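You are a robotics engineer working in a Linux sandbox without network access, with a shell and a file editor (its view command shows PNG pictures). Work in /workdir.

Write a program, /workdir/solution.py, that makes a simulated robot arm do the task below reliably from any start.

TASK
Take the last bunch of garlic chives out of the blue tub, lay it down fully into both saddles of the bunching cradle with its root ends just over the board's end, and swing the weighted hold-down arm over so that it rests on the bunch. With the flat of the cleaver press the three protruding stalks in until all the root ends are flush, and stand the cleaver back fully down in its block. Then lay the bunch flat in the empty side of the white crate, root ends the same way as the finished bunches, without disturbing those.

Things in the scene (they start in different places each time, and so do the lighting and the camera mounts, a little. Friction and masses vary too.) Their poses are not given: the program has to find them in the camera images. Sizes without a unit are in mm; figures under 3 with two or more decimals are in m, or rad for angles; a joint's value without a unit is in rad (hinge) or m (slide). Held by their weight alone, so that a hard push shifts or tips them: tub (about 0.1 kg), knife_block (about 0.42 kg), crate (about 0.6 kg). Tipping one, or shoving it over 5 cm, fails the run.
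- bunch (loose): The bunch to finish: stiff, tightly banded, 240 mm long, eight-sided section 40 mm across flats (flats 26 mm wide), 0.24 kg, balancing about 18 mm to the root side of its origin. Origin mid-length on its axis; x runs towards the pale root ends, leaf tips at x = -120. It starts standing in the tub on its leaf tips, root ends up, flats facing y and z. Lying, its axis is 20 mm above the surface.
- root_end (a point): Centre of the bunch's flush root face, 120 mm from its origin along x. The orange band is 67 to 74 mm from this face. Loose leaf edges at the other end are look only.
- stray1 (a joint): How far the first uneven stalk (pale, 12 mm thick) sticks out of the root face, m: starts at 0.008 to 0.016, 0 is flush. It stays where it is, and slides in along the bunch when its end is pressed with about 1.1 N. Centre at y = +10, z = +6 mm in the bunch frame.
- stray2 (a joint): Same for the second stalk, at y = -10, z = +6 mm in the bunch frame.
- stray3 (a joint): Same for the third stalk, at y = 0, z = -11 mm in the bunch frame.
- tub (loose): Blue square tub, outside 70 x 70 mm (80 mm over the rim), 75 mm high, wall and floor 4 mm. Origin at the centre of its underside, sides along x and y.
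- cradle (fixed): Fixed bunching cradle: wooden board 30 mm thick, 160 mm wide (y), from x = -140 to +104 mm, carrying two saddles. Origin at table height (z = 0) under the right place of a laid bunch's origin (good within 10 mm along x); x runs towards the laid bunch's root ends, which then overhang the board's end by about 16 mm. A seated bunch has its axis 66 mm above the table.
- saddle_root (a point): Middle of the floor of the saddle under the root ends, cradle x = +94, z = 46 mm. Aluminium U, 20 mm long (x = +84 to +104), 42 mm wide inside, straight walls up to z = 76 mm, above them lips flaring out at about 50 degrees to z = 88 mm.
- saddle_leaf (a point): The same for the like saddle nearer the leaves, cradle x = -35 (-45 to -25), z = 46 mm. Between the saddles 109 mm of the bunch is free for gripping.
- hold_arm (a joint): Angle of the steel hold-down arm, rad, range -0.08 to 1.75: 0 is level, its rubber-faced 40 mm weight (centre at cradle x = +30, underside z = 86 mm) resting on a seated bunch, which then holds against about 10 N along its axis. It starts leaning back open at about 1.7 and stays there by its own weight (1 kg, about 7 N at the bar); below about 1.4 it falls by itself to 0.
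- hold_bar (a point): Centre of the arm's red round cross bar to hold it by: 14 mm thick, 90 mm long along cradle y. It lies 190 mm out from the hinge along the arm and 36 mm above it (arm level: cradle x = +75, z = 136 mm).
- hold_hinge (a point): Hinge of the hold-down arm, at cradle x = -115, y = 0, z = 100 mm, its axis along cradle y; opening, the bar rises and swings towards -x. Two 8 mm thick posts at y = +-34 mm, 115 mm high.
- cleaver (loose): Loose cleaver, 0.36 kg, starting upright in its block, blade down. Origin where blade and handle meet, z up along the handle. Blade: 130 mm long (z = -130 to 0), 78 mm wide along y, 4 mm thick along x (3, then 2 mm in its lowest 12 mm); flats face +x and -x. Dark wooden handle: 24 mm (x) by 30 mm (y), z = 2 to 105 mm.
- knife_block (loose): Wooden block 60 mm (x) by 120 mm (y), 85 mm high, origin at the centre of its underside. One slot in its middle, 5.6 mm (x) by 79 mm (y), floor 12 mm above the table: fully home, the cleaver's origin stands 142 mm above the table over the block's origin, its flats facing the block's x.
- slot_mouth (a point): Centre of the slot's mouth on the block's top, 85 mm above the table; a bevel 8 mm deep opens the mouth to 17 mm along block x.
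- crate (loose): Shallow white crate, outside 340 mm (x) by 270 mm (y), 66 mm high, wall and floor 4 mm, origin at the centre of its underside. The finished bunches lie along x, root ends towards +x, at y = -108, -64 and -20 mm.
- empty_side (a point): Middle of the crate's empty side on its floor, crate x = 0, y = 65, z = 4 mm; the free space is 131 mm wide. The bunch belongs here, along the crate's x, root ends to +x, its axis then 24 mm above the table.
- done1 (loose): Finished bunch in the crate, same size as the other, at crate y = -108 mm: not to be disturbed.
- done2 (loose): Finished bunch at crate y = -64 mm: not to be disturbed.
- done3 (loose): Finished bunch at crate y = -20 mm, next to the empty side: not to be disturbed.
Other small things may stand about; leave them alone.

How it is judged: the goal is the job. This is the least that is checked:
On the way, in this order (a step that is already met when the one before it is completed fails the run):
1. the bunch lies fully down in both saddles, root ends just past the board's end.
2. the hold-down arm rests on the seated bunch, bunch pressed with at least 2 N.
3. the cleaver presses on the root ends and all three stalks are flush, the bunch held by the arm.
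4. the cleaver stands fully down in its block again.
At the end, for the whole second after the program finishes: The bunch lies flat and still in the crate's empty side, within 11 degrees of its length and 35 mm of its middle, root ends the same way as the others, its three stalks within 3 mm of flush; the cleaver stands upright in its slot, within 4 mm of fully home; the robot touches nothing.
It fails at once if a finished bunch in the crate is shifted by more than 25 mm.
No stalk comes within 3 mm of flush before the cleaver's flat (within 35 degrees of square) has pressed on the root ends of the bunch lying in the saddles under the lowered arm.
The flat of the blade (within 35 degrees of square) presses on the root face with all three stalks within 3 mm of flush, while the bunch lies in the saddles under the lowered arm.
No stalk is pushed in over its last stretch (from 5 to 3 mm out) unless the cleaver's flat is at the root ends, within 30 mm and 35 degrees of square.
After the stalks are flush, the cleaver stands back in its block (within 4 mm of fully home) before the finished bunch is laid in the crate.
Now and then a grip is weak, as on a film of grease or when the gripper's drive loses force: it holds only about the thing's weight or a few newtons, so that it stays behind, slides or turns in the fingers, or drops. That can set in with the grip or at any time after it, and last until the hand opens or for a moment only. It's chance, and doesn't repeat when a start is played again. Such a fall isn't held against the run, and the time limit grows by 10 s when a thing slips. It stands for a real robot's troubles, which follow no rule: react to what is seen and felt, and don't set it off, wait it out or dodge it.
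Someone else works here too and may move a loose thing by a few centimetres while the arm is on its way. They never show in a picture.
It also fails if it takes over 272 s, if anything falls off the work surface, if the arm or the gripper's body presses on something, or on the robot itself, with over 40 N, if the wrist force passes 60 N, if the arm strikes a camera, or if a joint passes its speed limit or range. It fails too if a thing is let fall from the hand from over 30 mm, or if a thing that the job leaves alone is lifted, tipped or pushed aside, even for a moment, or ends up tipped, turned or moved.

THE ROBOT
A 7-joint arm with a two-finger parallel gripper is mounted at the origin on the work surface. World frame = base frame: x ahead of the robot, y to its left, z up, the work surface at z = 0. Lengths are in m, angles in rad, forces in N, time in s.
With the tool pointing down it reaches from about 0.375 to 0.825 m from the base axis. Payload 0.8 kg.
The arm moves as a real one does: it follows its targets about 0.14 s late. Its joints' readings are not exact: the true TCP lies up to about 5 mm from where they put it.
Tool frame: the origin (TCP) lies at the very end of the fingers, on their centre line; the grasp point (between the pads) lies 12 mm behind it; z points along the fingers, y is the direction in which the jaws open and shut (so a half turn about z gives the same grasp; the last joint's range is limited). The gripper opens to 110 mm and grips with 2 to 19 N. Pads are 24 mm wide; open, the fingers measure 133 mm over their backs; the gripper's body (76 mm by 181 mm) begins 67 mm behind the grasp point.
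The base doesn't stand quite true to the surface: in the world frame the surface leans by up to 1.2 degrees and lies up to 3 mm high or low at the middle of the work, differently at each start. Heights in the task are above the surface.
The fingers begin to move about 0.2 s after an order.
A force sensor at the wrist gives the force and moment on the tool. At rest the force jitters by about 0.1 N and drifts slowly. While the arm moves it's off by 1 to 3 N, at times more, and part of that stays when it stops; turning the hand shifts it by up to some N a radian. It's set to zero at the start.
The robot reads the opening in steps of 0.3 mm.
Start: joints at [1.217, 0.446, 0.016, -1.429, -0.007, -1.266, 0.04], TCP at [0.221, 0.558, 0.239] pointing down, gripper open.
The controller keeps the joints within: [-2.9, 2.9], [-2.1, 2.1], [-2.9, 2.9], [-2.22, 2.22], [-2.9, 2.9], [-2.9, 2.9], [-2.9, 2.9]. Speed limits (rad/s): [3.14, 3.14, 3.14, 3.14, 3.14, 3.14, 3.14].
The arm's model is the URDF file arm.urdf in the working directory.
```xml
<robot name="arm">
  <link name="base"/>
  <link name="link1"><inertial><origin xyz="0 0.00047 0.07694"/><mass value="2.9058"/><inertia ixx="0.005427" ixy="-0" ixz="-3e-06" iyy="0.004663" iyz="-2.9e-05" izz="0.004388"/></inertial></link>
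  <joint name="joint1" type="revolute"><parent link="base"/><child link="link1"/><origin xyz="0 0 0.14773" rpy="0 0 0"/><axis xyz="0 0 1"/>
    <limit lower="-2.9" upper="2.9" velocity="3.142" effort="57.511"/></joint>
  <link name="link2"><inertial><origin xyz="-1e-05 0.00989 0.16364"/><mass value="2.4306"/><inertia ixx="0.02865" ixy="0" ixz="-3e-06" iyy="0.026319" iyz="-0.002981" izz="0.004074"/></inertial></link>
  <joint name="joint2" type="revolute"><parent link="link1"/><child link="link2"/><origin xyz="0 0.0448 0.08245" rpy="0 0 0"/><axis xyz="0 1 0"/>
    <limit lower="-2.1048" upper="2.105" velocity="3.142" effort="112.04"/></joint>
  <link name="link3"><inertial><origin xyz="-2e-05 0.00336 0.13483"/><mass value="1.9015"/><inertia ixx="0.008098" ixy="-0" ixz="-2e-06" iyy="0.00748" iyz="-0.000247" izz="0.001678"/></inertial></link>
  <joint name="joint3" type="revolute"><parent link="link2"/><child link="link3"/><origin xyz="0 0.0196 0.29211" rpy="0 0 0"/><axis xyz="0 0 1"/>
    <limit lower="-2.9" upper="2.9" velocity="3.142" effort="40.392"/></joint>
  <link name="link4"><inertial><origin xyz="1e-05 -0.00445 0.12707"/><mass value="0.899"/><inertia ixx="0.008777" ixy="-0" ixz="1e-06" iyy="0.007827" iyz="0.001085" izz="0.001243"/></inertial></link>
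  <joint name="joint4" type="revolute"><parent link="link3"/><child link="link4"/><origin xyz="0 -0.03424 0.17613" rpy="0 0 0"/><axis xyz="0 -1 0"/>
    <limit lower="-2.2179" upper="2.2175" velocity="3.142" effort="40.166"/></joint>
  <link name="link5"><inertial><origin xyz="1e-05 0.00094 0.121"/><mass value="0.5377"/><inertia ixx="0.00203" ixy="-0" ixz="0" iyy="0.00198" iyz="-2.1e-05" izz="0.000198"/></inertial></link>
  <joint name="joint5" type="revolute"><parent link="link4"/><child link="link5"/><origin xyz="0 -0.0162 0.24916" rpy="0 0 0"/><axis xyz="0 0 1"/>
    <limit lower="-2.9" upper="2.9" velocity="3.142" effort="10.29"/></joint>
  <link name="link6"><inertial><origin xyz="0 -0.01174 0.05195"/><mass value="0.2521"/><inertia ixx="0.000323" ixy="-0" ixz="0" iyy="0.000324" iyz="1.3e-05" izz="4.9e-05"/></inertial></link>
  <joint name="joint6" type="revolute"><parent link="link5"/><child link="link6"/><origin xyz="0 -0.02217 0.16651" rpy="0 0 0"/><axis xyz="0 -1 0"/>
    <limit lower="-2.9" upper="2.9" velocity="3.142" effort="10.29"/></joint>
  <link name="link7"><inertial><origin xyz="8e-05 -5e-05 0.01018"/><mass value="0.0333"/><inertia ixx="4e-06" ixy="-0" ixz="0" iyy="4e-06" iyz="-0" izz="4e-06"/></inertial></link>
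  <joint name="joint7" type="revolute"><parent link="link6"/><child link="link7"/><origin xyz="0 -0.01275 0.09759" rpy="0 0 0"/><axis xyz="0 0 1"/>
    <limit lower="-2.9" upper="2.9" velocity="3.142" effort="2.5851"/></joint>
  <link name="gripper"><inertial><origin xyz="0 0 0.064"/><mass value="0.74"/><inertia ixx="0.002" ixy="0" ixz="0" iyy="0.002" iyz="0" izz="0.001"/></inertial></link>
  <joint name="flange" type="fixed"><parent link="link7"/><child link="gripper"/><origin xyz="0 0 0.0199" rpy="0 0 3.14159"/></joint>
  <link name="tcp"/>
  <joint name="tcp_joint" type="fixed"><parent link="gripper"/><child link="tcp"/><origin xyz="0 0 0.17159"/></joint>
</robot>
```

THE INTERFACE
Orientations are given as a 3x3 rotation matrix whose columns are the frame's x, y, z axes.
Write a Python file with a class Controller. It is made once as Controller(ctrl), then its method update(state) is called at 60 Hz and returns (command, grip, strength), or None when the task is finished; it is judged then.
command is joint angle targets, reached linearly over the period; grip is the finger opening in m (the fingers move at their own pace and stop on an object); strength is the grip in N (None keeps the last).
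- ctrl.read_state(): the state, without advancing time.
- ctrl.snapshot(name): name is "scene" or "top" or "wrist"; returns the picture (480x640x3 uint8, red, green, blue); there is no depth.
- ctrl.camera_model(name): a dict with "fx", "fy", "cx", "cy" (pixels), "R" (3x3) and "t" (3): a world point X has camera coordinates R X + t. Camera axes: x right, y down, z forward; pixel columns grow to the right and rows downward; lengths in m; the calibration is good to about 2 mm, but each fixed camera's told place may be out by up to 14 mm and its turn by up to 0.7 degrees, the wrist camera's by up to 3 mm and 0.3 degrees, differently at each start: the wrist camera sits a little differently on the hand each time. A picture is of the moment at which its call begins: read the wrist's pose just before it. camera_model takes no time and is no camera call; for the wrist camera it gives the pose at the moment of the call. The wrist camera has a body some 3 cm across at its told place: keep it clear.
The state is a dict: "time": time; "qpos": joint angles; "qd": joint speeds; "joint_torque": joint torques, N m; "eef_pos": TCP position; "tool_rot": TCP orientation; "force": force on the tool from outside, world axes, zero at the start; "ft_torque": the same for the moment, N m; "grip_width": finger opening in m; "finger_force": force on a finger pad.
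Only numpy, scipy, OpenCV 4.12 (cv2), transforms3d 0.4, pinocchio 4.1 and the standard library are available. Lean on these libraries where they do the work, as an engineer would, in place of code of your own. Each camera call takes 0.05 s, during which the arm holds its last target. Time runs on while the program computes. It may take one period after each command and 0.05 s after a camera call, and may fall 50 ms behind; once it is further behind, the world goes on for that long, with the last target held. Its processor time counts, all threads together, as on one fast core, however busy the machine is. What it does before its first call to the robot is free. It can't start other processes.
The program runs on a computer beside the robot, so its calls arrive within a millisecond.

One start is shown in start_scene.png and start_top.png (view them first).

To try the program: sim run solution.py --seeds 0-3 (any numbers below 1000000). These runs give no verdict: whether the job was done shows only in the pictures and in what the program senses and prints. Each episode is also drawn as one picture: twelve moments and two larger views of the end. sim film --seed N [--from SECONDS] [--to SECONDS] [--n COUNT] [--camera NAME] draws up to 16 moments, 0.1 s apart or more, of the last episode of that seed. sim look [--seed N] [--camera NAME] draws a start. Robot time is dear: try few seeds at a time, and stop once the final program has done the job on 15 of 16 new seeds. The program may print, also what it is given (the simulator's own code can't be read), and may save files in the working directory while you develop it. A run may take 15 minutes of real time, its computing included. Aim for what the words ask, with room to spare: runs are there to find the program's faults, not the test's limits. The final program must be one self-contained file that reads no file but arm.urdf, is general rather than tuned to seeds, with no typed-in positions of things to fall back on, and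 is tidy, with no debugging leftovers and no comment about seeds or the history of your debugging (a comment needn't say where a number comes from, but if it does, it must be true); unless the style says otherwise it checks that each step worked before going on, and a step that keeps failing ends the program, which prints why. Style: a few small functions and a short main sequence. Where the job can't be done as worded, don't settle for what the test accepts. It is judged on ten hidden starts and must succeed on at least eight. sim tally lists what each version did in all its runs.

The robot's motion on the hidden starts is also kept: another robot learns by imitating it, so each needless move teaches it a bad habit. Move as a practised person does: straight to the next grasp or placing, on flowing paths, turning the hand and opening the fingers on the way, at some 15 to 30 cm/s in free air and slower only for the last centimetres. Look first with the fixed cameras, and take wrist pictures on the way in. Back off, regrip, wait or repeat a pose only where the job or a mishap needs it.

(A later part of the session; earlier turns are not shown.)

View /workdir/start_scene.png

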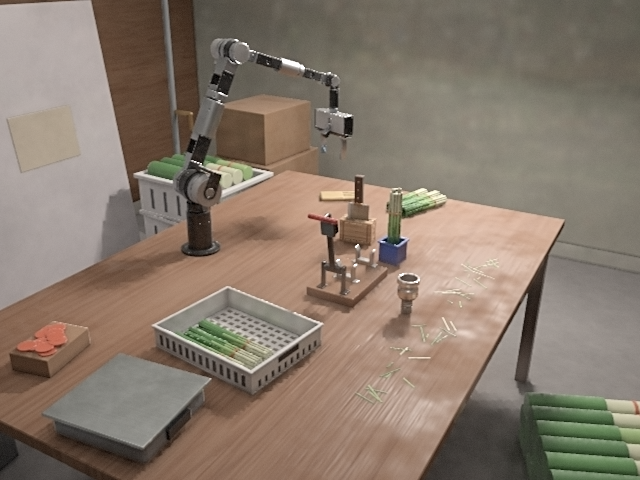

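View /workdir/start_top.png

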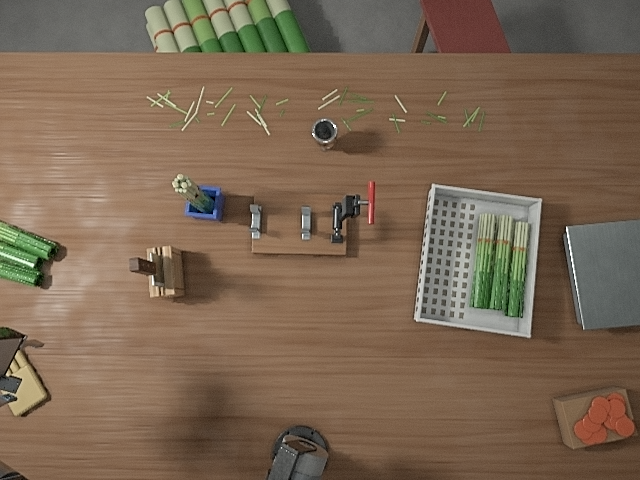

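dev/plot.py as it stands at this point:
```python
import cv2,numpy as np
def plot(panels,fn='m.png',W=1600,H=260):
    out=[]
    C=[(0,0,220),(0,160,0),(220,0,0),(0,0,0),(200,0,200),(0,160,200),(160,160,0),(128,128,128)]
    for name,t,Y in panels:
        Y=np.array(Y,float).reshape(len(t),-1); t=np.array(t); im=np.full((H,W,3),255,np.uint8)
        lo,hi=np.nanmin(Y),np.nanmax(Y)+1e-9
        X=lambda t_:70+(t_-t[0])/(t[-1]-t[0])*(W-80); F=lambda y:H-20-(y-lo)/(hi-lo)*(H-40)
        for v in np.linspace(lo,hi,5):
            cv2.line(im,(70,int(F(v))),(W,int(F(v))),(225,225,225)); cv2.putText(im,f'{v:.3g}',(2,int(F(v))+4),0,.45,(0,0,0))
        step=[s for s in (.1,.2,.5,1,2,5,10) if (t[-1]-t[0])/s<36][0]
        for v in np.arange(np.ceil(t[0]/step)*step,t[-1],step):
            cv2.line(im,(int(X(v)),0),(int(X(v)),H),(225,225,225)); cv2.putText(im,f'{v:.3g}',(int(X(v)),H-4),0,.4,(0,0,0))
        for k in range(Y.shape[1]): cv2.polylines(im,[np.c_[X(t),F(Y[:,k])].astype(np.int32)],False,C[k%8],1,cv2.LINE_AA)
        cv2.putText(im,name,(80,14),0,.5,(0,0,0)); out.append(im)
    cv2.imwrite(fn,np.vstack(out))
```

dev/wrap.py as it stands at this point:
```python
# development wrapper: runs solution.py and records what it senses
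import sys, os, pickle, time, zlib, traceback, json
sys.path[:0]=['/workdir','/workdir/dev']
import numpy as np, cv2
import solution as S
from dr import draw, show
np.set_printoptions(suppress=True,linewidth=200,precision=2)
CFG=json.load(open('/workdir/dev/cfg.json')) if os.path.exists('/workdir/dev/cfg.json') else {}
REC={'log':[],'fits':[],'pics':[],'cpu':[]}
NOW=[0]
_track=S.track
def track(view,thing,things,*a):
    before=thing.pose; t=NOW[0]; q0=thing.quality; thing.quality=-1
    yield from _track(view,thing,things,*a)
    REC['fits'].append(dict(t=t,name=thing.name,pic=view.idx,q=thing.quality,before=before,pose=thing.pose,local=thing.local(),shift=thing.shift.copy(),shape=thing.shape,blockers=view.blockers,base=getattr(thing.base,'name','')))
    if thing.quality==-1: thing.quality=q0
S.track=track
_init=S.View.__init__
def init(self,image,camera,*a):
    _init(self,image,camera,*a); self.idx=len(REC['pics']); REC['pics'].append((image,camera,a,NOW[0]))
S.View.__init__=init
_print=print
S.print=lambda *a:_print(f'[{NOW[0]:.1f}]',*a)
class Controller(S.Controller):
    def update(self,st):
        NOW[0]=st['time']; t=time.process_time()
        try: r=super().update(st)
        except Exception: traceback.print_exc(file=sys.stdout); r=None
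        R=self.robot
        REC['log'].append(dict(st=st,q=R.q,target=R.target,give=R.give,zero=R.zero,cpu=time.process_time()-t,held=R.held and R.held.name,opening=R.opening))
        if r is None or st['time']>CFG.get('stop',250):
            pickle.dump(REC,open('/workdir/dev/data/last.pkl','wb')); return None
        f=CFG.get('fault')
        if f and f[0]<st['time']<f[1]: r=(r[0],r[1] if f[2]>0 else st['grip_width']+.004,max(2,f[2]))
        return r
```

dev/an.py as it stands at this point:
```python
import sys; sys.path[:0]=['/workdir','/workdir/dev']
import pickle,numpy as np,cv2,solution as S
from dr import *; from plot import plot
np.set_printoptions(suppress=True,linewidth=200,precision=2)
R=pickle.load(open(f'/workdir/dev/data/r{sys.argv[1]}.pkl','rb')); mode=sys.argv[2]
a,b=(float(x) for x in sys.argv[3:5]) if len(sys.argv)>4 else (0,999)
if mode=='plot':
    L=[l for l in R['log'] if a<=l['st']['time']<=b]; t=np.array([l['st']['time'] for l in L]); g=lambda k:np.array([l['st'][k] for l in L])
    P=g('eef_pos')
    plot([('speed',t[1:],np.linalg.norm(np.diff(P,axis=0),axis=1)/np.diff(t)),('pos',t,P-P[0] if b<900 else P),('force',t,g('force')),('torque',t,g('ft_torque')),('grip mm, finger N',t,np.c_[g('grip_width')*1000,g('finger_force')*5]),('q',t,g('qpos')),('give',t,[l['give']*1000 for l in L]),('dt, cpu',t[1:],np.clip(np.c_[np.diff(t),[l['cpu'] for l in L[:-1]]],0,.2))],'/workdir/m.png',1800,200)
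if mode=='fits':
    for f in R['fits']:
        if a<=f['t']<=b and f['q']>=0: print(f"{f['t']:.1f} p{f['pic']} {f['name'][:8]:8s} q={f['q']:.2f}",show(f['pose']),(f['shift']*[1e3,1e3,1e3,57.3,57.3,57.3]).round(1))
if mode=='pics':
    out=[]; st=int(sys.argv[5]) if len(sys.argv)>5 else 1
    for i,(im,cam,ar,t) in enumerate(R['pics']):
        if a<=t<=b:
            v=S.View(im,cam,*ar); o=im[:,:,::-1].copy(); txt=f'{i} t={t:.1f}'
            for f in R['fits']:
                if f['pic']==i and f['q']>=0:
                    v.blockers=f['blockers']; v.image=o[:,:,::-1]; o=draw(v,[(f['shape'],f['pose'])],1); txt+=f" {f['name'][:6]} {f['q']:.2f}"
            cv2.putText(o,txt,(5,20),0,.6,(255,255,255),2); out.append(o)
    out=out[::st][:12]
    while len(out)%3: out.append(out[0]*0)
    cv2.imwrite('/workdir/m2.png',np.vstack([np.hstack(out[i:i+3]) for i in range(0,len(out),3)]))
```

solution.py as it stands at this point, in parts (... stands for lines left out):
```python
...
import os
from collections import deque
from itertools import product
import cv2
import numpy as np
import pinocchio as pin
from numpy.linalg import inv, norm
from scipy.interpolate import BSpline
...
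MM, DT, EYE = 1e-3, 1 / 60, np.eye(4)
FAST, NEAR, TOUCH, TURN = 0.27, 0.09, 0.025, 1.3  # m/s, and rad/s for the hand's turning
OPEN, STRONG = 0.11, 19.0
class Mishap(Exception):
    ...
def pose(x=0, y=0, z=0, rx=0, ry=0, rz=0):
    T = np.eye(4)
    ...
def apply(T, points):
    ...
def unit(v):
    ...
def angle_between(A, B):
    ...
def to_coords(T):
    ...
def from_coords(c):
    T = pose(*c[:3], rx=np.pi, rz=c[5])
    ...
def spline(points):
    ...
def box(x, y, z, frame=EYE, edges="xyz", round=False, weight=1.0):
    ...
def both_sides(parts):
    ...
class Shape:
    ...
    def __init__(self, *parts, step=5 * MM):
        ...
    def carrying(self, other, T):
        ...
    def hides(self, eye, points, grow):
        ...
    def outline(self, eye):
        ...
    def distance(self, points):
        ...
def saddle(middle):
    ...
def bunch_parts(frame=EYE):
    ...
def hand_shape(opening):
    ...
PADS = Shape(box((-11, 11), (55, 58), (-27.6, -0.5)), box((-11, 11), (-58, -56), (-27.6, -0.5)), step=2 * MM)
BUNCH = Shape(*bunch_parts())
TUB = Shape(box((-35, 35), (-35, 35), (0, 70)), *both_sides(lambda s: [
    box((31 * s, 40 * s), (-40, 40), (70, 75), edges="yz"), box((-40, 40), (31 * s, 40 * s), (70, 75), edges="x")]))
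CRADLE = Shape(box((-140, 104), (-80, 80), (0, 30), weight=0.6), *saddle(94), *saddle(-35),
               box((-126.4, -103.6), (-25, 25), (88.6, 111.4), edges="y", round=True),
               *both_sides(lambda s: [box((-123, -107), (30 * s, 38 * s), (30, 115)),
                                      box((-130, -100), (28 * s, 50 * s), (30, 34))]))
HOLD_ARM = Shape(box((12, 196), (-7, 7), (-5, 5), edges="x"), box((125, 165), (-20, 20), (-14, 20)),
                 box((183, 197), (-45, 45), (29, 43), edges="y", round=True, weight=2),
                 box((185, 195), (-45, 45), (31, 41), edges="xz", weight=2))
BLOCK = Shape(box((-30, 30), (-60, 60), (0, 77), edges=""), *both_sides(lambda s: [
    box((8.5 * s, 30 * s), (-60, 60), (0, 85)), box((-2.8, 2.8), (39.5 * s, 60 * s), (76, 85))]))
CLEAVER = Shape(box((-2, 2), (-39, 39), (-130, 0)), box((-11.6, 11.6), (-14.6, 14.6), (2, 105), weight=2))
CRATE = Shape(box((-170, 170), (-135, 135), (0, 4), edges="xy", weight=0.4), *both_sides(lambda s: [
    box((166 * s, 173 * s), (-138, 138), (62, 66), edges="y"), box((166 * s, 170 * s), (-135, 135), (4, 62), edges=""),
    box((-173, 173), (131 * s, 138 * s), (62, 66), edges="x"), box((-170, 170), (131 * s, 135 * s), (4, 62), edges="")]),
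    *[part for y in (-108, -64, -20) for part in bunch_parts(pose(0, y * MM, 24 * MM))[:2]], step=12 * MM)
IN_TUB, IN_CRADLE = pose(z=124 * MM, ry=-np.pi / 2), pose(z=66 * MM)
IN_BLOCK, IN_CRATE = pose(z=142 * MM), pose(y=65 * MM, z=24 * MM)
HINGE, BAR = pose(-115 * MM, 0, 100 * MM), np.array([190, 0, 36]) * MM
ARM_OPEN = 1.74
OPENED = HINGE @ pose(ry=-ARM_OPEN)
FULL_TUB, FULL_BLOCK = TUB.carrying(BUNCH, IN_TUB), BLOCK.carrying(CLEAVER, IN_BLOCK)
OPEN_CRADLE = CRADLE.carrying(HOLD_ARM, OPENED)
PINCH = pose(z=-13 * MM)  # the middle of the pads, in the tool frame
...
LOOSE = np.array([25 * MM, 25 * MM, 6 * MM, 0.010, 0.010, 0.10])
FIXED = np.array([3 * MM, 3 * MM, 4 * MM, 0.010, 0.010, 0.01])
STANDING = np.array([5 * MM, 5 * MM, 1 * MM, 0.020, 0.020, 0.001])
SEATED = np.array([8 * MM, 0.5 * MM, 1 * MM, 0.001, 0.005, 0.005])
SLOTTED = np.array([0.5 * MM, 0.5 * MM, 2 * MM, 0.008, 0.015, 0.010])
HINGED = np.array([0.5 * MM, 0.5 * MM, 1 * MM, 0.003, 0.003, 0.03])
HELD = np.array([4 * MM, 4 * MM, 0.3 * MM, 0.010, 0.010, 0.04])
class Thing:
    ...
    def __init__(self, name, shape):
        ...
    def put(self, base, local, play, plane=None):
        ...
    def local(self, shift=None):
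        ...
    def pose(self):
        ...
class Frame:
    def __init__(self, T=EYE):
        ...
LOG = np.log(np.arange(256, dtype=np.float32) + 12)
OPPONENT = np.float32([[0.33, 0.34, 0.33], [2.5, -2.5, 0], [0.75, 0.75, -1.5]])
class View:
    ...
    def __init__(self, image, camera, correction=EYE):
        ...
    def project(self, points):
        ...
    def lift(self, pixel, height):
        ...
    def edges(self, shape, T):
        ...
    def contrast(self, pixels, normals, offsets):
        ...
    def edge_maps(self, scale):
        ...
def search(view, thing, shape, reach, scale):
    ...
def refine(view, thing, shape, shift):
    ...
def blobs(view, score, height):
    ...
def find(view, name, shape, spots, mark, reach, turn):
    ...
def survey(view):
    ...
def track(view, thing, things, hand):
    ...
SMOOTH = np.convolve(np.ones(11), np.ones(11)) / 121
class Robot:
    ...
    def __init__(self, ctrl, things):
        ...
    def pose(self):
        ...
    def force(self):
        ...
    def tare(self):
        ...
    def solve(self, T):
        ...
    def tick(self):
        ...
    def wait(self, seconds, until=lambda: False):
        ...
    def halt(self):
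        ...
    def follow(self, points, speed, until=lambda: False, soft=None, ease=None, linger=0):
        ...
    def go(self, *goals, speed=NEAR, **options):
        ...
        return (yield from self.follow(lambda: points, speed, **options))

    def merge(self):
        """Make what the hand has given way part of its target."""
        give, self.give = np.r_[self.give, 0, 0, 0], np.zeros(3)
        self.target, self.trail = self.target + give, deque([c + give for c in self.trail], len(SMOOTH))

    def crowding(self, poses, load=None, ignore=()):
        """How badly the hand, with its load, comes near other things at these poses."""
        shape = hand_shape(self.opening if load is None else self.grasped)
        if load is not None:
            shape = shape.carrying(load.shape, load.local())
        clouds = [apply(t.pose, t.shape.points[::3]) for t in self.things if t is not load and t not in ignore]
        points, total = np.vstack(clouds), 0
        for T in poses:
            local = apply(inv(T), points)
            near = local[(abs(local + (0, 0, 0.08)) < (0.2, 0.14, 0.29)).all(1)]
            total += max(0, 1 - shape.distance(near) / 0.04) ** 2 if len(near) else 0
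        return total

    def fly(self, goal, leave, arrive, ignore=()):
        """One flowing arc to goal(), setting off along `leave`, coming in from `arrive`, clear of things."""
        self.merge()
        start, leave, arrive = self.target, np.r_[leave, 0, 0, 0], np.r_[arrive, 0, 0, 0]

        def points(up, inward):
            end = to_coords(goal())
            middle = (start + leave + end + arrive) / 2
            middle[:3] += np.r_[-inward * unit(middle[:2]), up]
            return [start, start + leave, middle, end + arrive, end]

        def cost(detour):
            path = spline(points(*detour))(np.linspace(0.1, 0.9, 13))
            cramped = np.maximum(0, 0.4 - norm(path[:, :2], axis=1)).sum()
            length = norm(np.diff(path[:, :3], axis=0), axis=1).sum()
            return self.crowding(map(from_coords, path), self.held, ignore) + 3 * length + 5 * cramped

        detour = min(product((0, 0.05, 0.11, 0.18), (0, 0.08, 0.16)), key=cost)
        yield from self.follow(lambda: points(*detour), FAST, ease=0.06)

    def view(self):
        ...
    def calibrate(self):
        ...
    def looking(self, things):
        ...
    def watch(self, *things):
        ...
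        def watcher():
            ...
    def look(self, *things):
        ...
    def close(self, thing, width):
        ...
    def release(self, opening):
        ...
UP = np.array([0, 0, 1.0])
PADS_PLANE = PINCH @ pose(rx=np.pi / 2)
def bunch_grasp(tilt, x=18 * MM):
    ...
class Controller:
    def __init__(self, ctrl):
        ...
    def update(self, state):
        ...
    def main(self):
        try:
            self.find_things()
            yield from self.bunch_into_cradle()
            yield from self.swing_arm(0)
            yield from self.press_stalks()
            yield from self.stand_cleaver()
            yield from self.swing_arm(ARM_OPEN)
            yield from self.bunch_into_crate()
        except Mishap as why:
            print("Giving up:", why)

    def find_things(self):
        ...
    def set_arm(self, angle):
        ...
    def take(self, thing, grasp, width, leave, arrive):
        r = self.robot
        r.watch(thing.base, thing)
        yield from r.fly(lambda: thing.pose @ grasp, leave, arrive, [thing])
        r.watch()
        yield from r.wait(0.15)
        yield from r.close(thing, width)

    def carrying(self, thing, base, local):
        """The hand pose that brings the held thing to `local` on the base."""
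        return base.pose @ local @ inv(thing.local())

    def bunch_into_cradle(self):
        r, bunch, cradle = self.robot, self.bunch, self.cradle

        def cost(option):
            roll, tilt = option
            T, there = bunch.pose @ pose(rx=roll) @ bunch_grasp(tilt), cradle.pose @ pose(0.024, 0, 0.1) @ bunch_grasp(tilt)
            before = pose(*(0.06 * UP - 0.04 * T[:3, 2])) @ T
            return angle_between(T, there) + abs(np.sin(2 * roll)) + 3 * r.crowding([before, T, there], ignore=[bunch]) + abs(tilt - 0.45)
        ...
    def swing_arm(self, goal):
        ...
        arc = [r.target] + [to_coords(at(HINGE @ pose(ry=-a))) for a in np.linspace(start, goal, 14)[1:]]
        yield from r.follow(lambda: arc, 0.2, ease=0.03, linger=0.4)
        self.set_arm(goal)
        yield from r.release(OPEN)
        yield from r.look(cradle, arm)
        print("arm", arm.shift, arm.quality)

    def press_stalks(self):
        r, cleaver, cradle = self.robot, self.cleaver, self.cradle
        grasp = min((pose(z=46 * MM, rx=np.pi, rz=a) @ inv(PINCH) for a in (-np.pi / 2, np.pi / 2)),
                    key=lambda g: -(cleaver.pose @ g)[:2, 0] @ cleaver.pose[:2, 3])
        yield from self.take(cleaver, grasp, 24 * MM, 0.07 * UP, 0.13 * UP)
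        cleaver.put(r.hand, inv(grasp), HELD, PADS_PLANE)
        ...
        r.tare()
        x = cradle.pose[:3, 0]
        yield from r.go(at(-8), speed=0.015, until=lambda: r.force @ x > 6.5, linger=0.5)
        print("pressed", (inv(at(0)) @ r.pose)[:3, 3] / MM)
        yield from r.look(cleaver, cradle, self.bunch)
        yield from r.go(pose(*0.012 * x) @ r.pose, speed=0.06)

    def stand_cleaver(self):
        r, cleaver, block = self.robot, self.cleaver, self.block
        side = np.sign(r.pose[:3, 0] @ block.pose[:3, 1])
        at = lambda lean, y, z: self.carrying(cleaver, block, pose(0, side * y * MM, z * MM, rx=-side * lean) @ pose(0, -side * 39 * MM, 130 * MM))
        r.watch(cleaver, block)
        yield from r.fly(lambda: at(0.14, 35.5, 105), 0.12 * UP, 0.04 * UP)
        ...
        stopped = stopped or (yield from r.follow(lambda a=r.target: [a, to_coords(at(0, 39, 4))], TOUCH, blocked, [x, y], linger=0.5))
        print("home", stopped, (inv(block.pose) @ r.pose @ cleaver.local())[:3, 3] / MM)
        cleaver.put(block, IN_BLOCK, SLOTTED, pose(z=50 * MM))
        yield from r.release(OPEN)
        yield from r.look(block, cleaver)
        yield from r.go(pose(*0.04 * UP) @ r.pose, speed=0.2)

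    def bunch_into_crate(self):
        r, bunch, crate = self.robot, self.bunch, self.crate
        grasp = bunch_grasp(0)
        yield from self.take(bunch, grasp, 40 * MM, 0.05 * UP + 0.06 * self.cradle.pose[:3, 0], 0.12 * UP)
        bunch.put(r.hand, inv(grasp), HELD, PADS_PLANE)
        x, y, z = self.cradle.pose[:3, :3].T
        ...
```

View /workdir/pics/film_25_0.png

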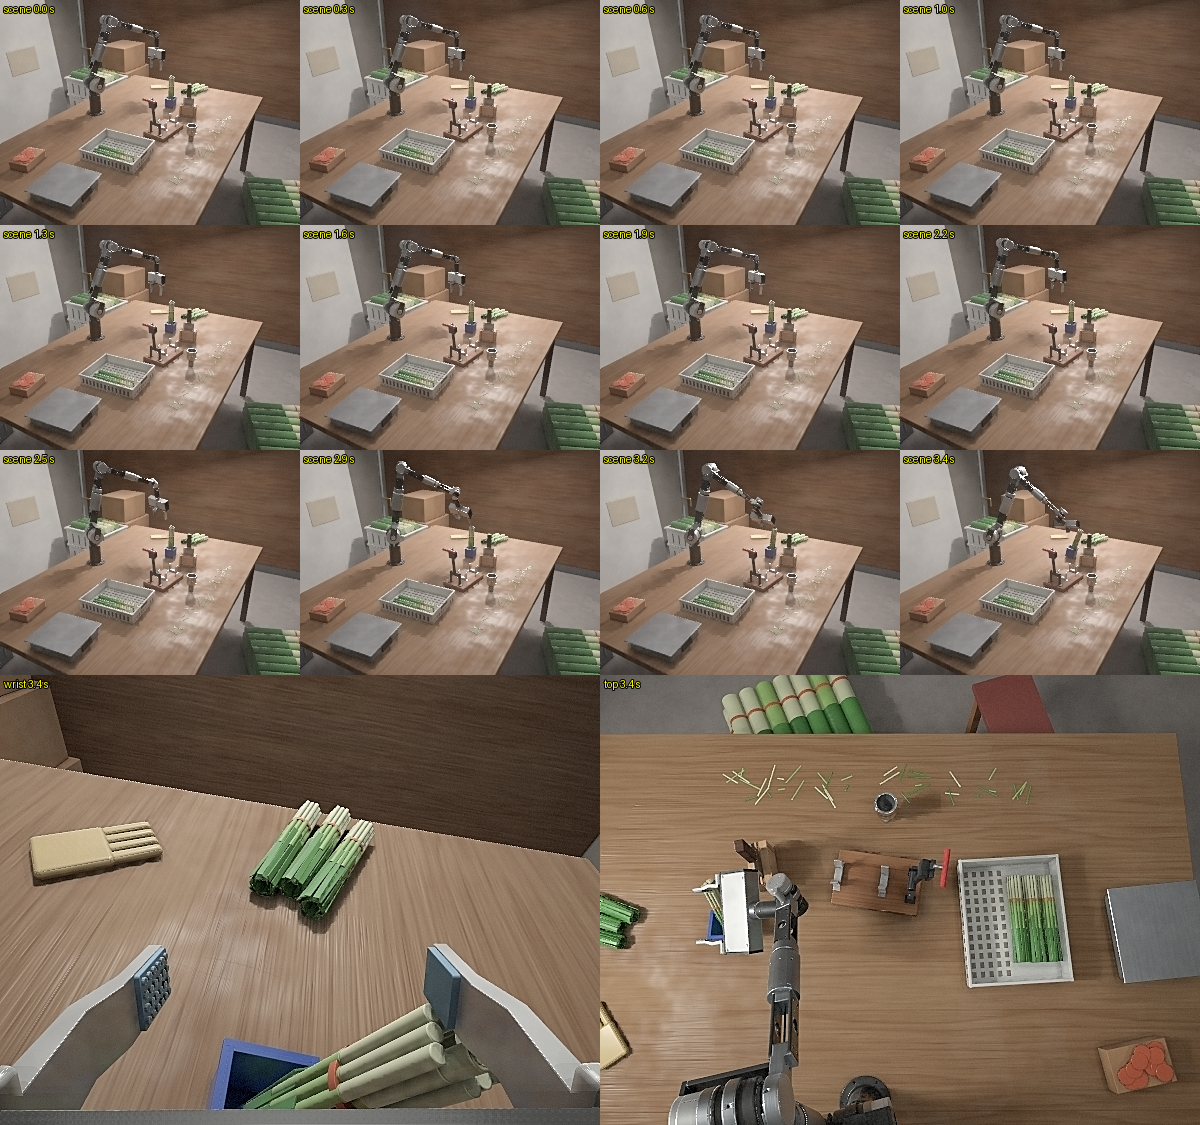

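```bash
cd /workdir; python3 - <<'E'
s=open('solution.py').read()
s=s.replace("def crowding(self, poses, load=None, ignore=())","def crowding(self, poses, load=None)").replace(" and t not in ignore]","]")
s=s.replace("arrive, ignore=()):","arrive):").replace("self.held, ignore)","self.held)").replace(", ignore=[bunch])",")").replace("arrive, [thing])","arrive)")
open('solution.py','w').write(s)
s=open('dev/wrap.py').read()
s=s.replace("REC={'log':[],'fits':[],'pics':[],'cpu':[]}","""F=open('/workdir/dev/data/last.pkl','wb')
class L:
    def __init__(s,k): s.k=k; s.n=0
    def append(s,x): pickle.dump((s.k,x),F); F.flush(); s.n+=1
    def __len__(s): return s.n
REC={k:L(k) for k in ('log','fits','pics')}""").replace("pickle.dump(REC,open('/workdir/dev/data/last.pkl','wb')); return None","return None")
open('dev/wrap.py','w').write(s)
s=open('dev/an.py').read()
s=s.replace("R=pickle.load(open(f'/workdir/dev/data/r{sys.argv[1]}.pkl','rb')); mode","from load import load\nR=load(sys.argv[1]); mode")
open('dev/an.py','w').write(s)
E
cat > dev/load.py <<'E'
import pickle
def load(n):
    R={'log':[],'fits':[],'pics':[]}; f=open(f'/workdir/dev/data/r{n}.pkl','rb')
    while True:
        try: k,x=pickle.load(f)
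        except Exception: return R
        R[k].append(x)
E
cat > dev/dry.py <<'E'
# kinematic dry run: perfect tracking, no wrist vision
import sys; sys.path[:0]=['/workdir','/workdir/dev']
import solution as S, pickle, numpy as np, pinocchio as pin, cv2, os
from plot import plot
np.set_printoptions(suppress=True,linewidth=220,precision=2)
S.print=lambda *a:None
S.Robot.looking=lambda s,t:iter(()); S.Robot.calibrate=lambda s:None
PH=['']
def wrap(cls,n):
    f=getattr(cls,n)
    def g(s,*a,**k):
        old=PH[0]; PH[0]=n if cls is S.Controller else old+'.'+n; r=yield from f(s,*a,**k); PH[0]=old; return r
    setattr(cls,n,g)
for n in ('bunch_into_cradle','swing_arm','press_stalks','stand_cleaver','bunch_into_crate'): wrap(S.Controller,n)
wrap(S.Robot,'fly')
def close(s,t,w): s.grasped=w; s.held=t; s.opening=w; s.state['grip_width']=w; yield from s.wait(.6)
S.Robot.close=close
def run(i):
    d=pickle.load(open(f'/workdir/dev/data/s{i}.pkl','rb')); st=dict(d['state'])
    class C:
        read_state=lambda s:st; snapshot=lambda s,n:d[n][0]; camera_model=lambda s,n:d[n][1]
    c=S.Controller(C()); r=c.robot; m=r.model; da=m.createData(); Q=[];P=[];flights=[]; last=''
    while True:
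        o=c.update(st)
        if o is None: break
        pin.framesForwardKinematics(m,da,o[0]); T=da.oMf[r.tcp].homogeneous.copy()
        st=dict(st,time=st['time']+1/60,qpos=o[0],eef_pos=T[:3,3],tool_rot=T[:3,:3],grip_width=o[1]); Q.append(o[0]); P.append(T[:3,3]); r.hand.pose=T
        if PH[0].endswith('fly'):
            if last!=PH[0]: flights.append({})
            if len(Q)%3==0:
                sh=S.hand_shape(o[1])
                if r.held: sh=sh.carrying(r.held.shape,r.held.local())
                for t in c.things:
                    if t is not r.held:
                        dd=sh.distance(S.apply(np.linalg.inv(T)@t.pose,t.shape.points)); flights[-1][t.name]=min(dd,flights[-1].get(t.name,9))
        last=PH[0]
    Q=np.array(Q);P=np.array(P)
    print(i,f"T={st['time']:.1f} qd={abs(np.diff(Q,axis=0)).max()*60:.2f} lim={(m.upperPositionLimit-abs(Q).max(0)).min():.2f} min|q6|={abs(Q[:,5]).min():.2f}",' | '.join(' '.join(f'{k[:3]}{v*1000:.0f}' for k,v in f.items() if v<.03) for f in flights))
    return Q,P
for i in map(int,sys.argv[1:]): Q,P=run(i)
t=np.arange(len(Q))/60
plot([('q',t,Q),('qd',t[1:],np.diff(Q,axis=0)*60),('p',t,P),('v',t[1:],np.linalg.norm(np.diff(P,axis=0),axis=1)*60)],'/workdir/m.png',1800,300)
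E
OMP_NUM_THREADS=1 python3 dev/dry.py $(seq 1 19) 0
```

View /workdir/m.png

```text
1 T=42.0 qd=1.71 lim=0.33 min|q6|=0.82 bun12 | tub9 cra14 hol15 | cra14 bun26 hol10 | cle23 hol9 | kni0 bun25 | cra15 bun0 | cle14 hol9 | hol10 | cra1 hol7
2 T=42.6 qd=1.68 lim=0.48 min|q6|=0.87 bun11 | tub9 cra14 hol15 | cra14 bun26 hol10 | cle22 hol9 | kni0 bun25 | cra14 bun0 | cle19 hol9 | hol10 | cra1 hol0
3 T=40.4 qd=2.15 lim=0.29 min|q6|=0.83 bun19 | tub9 cra14 hol16 | cra14 bun26 hol10 | cle26 hol10 | kni0 bun25 | cra16 bun0 | cle14 hol10 | hol10 | cra1 hol7
4 T=40.6 qd=2.24 lim=0.33 min|q6|=0.82 bun20 | tub9 cra14 hol16 | cra14 bun26 hol10 | cle24 hol10 | kni0 bun25 | cra16 bun0 | cle16 hol10 | hol10 | cra1 hol4
5 T=40.3 qd=2.30 lim=0.04 min|q6|=0.56 bun19 | tub9 cra14 hol16 | cra14 bun26 hol10 | cle21 hol10 | kni0 bun25 | cra16 bun0 | cle19 hol10 | hol10 | cra1 hol3
6 T=42.6 qd=1.75 lim=0.44 min|q6|=0.87 bun8 | tub9 cra14 hol15 | cra14 bun26 hol10 | cle23 hol9 | kni0 bun26 | cra15 bun0 | cle16 hol9 | hol10 | cra1 hol7
7 T=42.0 qd=1.70 lim=0.43 min|q6|=0.84 bun10 | tub9 cra14 hol16 | cra14 bun26 hol10 | cle24 hol9 | kni0 bun25 | cra14 bun0 | cle14 hol9 | hol10 | cra1 hol4
8 T=40.5 qd=2.30 lim=0.04 min|q6|=0.56 bun18 | tub9 cra14 hol16 | cra18 bun29 hol10 | cle22 hol10 | kni0 bun25 | cra16 bun0 | cle14 hol10 | hol10 | cra1 hol7
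9 T=42.4 qd=1.91 lim=0.24 min|q6|=0.82 bun11 | tub9 cra14 hol15 | cra14 bun26 hol10 | cle26 hol9 | kni0 bun25 | cra16 bun0 | cle16 hol9 | hol10 | cra1 hol8
10 T=40.5 qd=2.30 lim=0.15 min|q6|=0.82 bun20 | tub9 cra14 hol16 | cra14 bun26 hol10 | cle24 hol10 | kni0 bun25 | cra16 bun0 | cle14 hol10 | hol10 | cra1 hol5
11 T=40.4 qd=1.91 lim=0.23 min|q6|=0.82 bun22 | tub6 cra14 hol16 | cra14 bun26 hol10 | cle21 hol10 | kni0 bun25 | cra15 bun0 | cle19 hol10 | hol10 | cra1 hol0
12 T=42.5 qd=1.75 lim=0.42 min|q6|=0.85 bun10 | tub9 cra14 hol15 | cra14 bun26 hol10 | cle21 hol9 | tub21 kni0 bun25 | cra16 bun0 | cle14 hol9 | hol10 | cra1 hol0
13 T=40.8 qd=1.79 lim=0.48 min|q6|=0.89 bun21 | tub9 cra14 hol16 | cra14 bun26 hol10 | cle21 hol10 | kni0 bun25 | cra14 bun0 | cle16 hol10 | hol10 | cra1 hol3
14 T=42.5 qd=1.65 lim=0.31 min|q6|=0.81 bun9 | tub9 cra14 hol15 | cra14 bun26 hol10 | cle21 hol9 | kni0 bun26 | cra15 bun0 | cle19 hol9 | hol10 | cra1 hol8
15 T=40.1 qd=2.30 lim=0.16 min|q6|=0.86 bun21 | tub9 cra14 hol16 | cra14 bun26 hol10 | cle21 hol10 | kni0 bun25 | cra15 bun0 | cle19 hol10 | hol10 | cra1 hol2
16 T=42.8 qd=1.76 lim=0.31 min|q6|=0.81 bun10 | tub9 cra14 hol16 | cra14 bun26 hol10 | cle21 hol9 | kni0 bun25 | cra16 bun0 | cle14 hol9 | hol10 | cra1 hol7
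17 T=42.4 qd=1.78 lim=0.38 min|q6|=0.83 bun11 | tub9 cra14 hol15 | cra14 bun26 hol10 | cle22 hol9 | kni0 bun25 | cra15 bun0 | cle16 hol9 | hol10 | cra1 hol7
18 T=42.5 qd=1.44 lim=0.40 min|q6|=0.80 bun9 | tub9 cra14 hol15 | cra14 bun26 hol10 | cle22 hol9 | kni0 bun25 | cra15 bun0 | cle19 hol9 | hol10 | cra1 hol3
19 T=42.6 qd=1.66 lim=0.44 min|q6|=0.84 bun11 | tub9 cra14 hol16 | cra14 bun26 hol10 | cle23 hol9 | kni0 bun25 | cra16 bun0 | cle16 hol9 | hol10 | cra1 hol2
0 T=40.6 qd=1.88 lim=0.32 min|q6|=0.80 bun20 | tub9 cra14 hol16 | cra14 bun26 hol10 | cle26 hol10 | kni0 bun25 | cra15 bun0 | cle16 hol9 | hol10 | cra1 hol5
```

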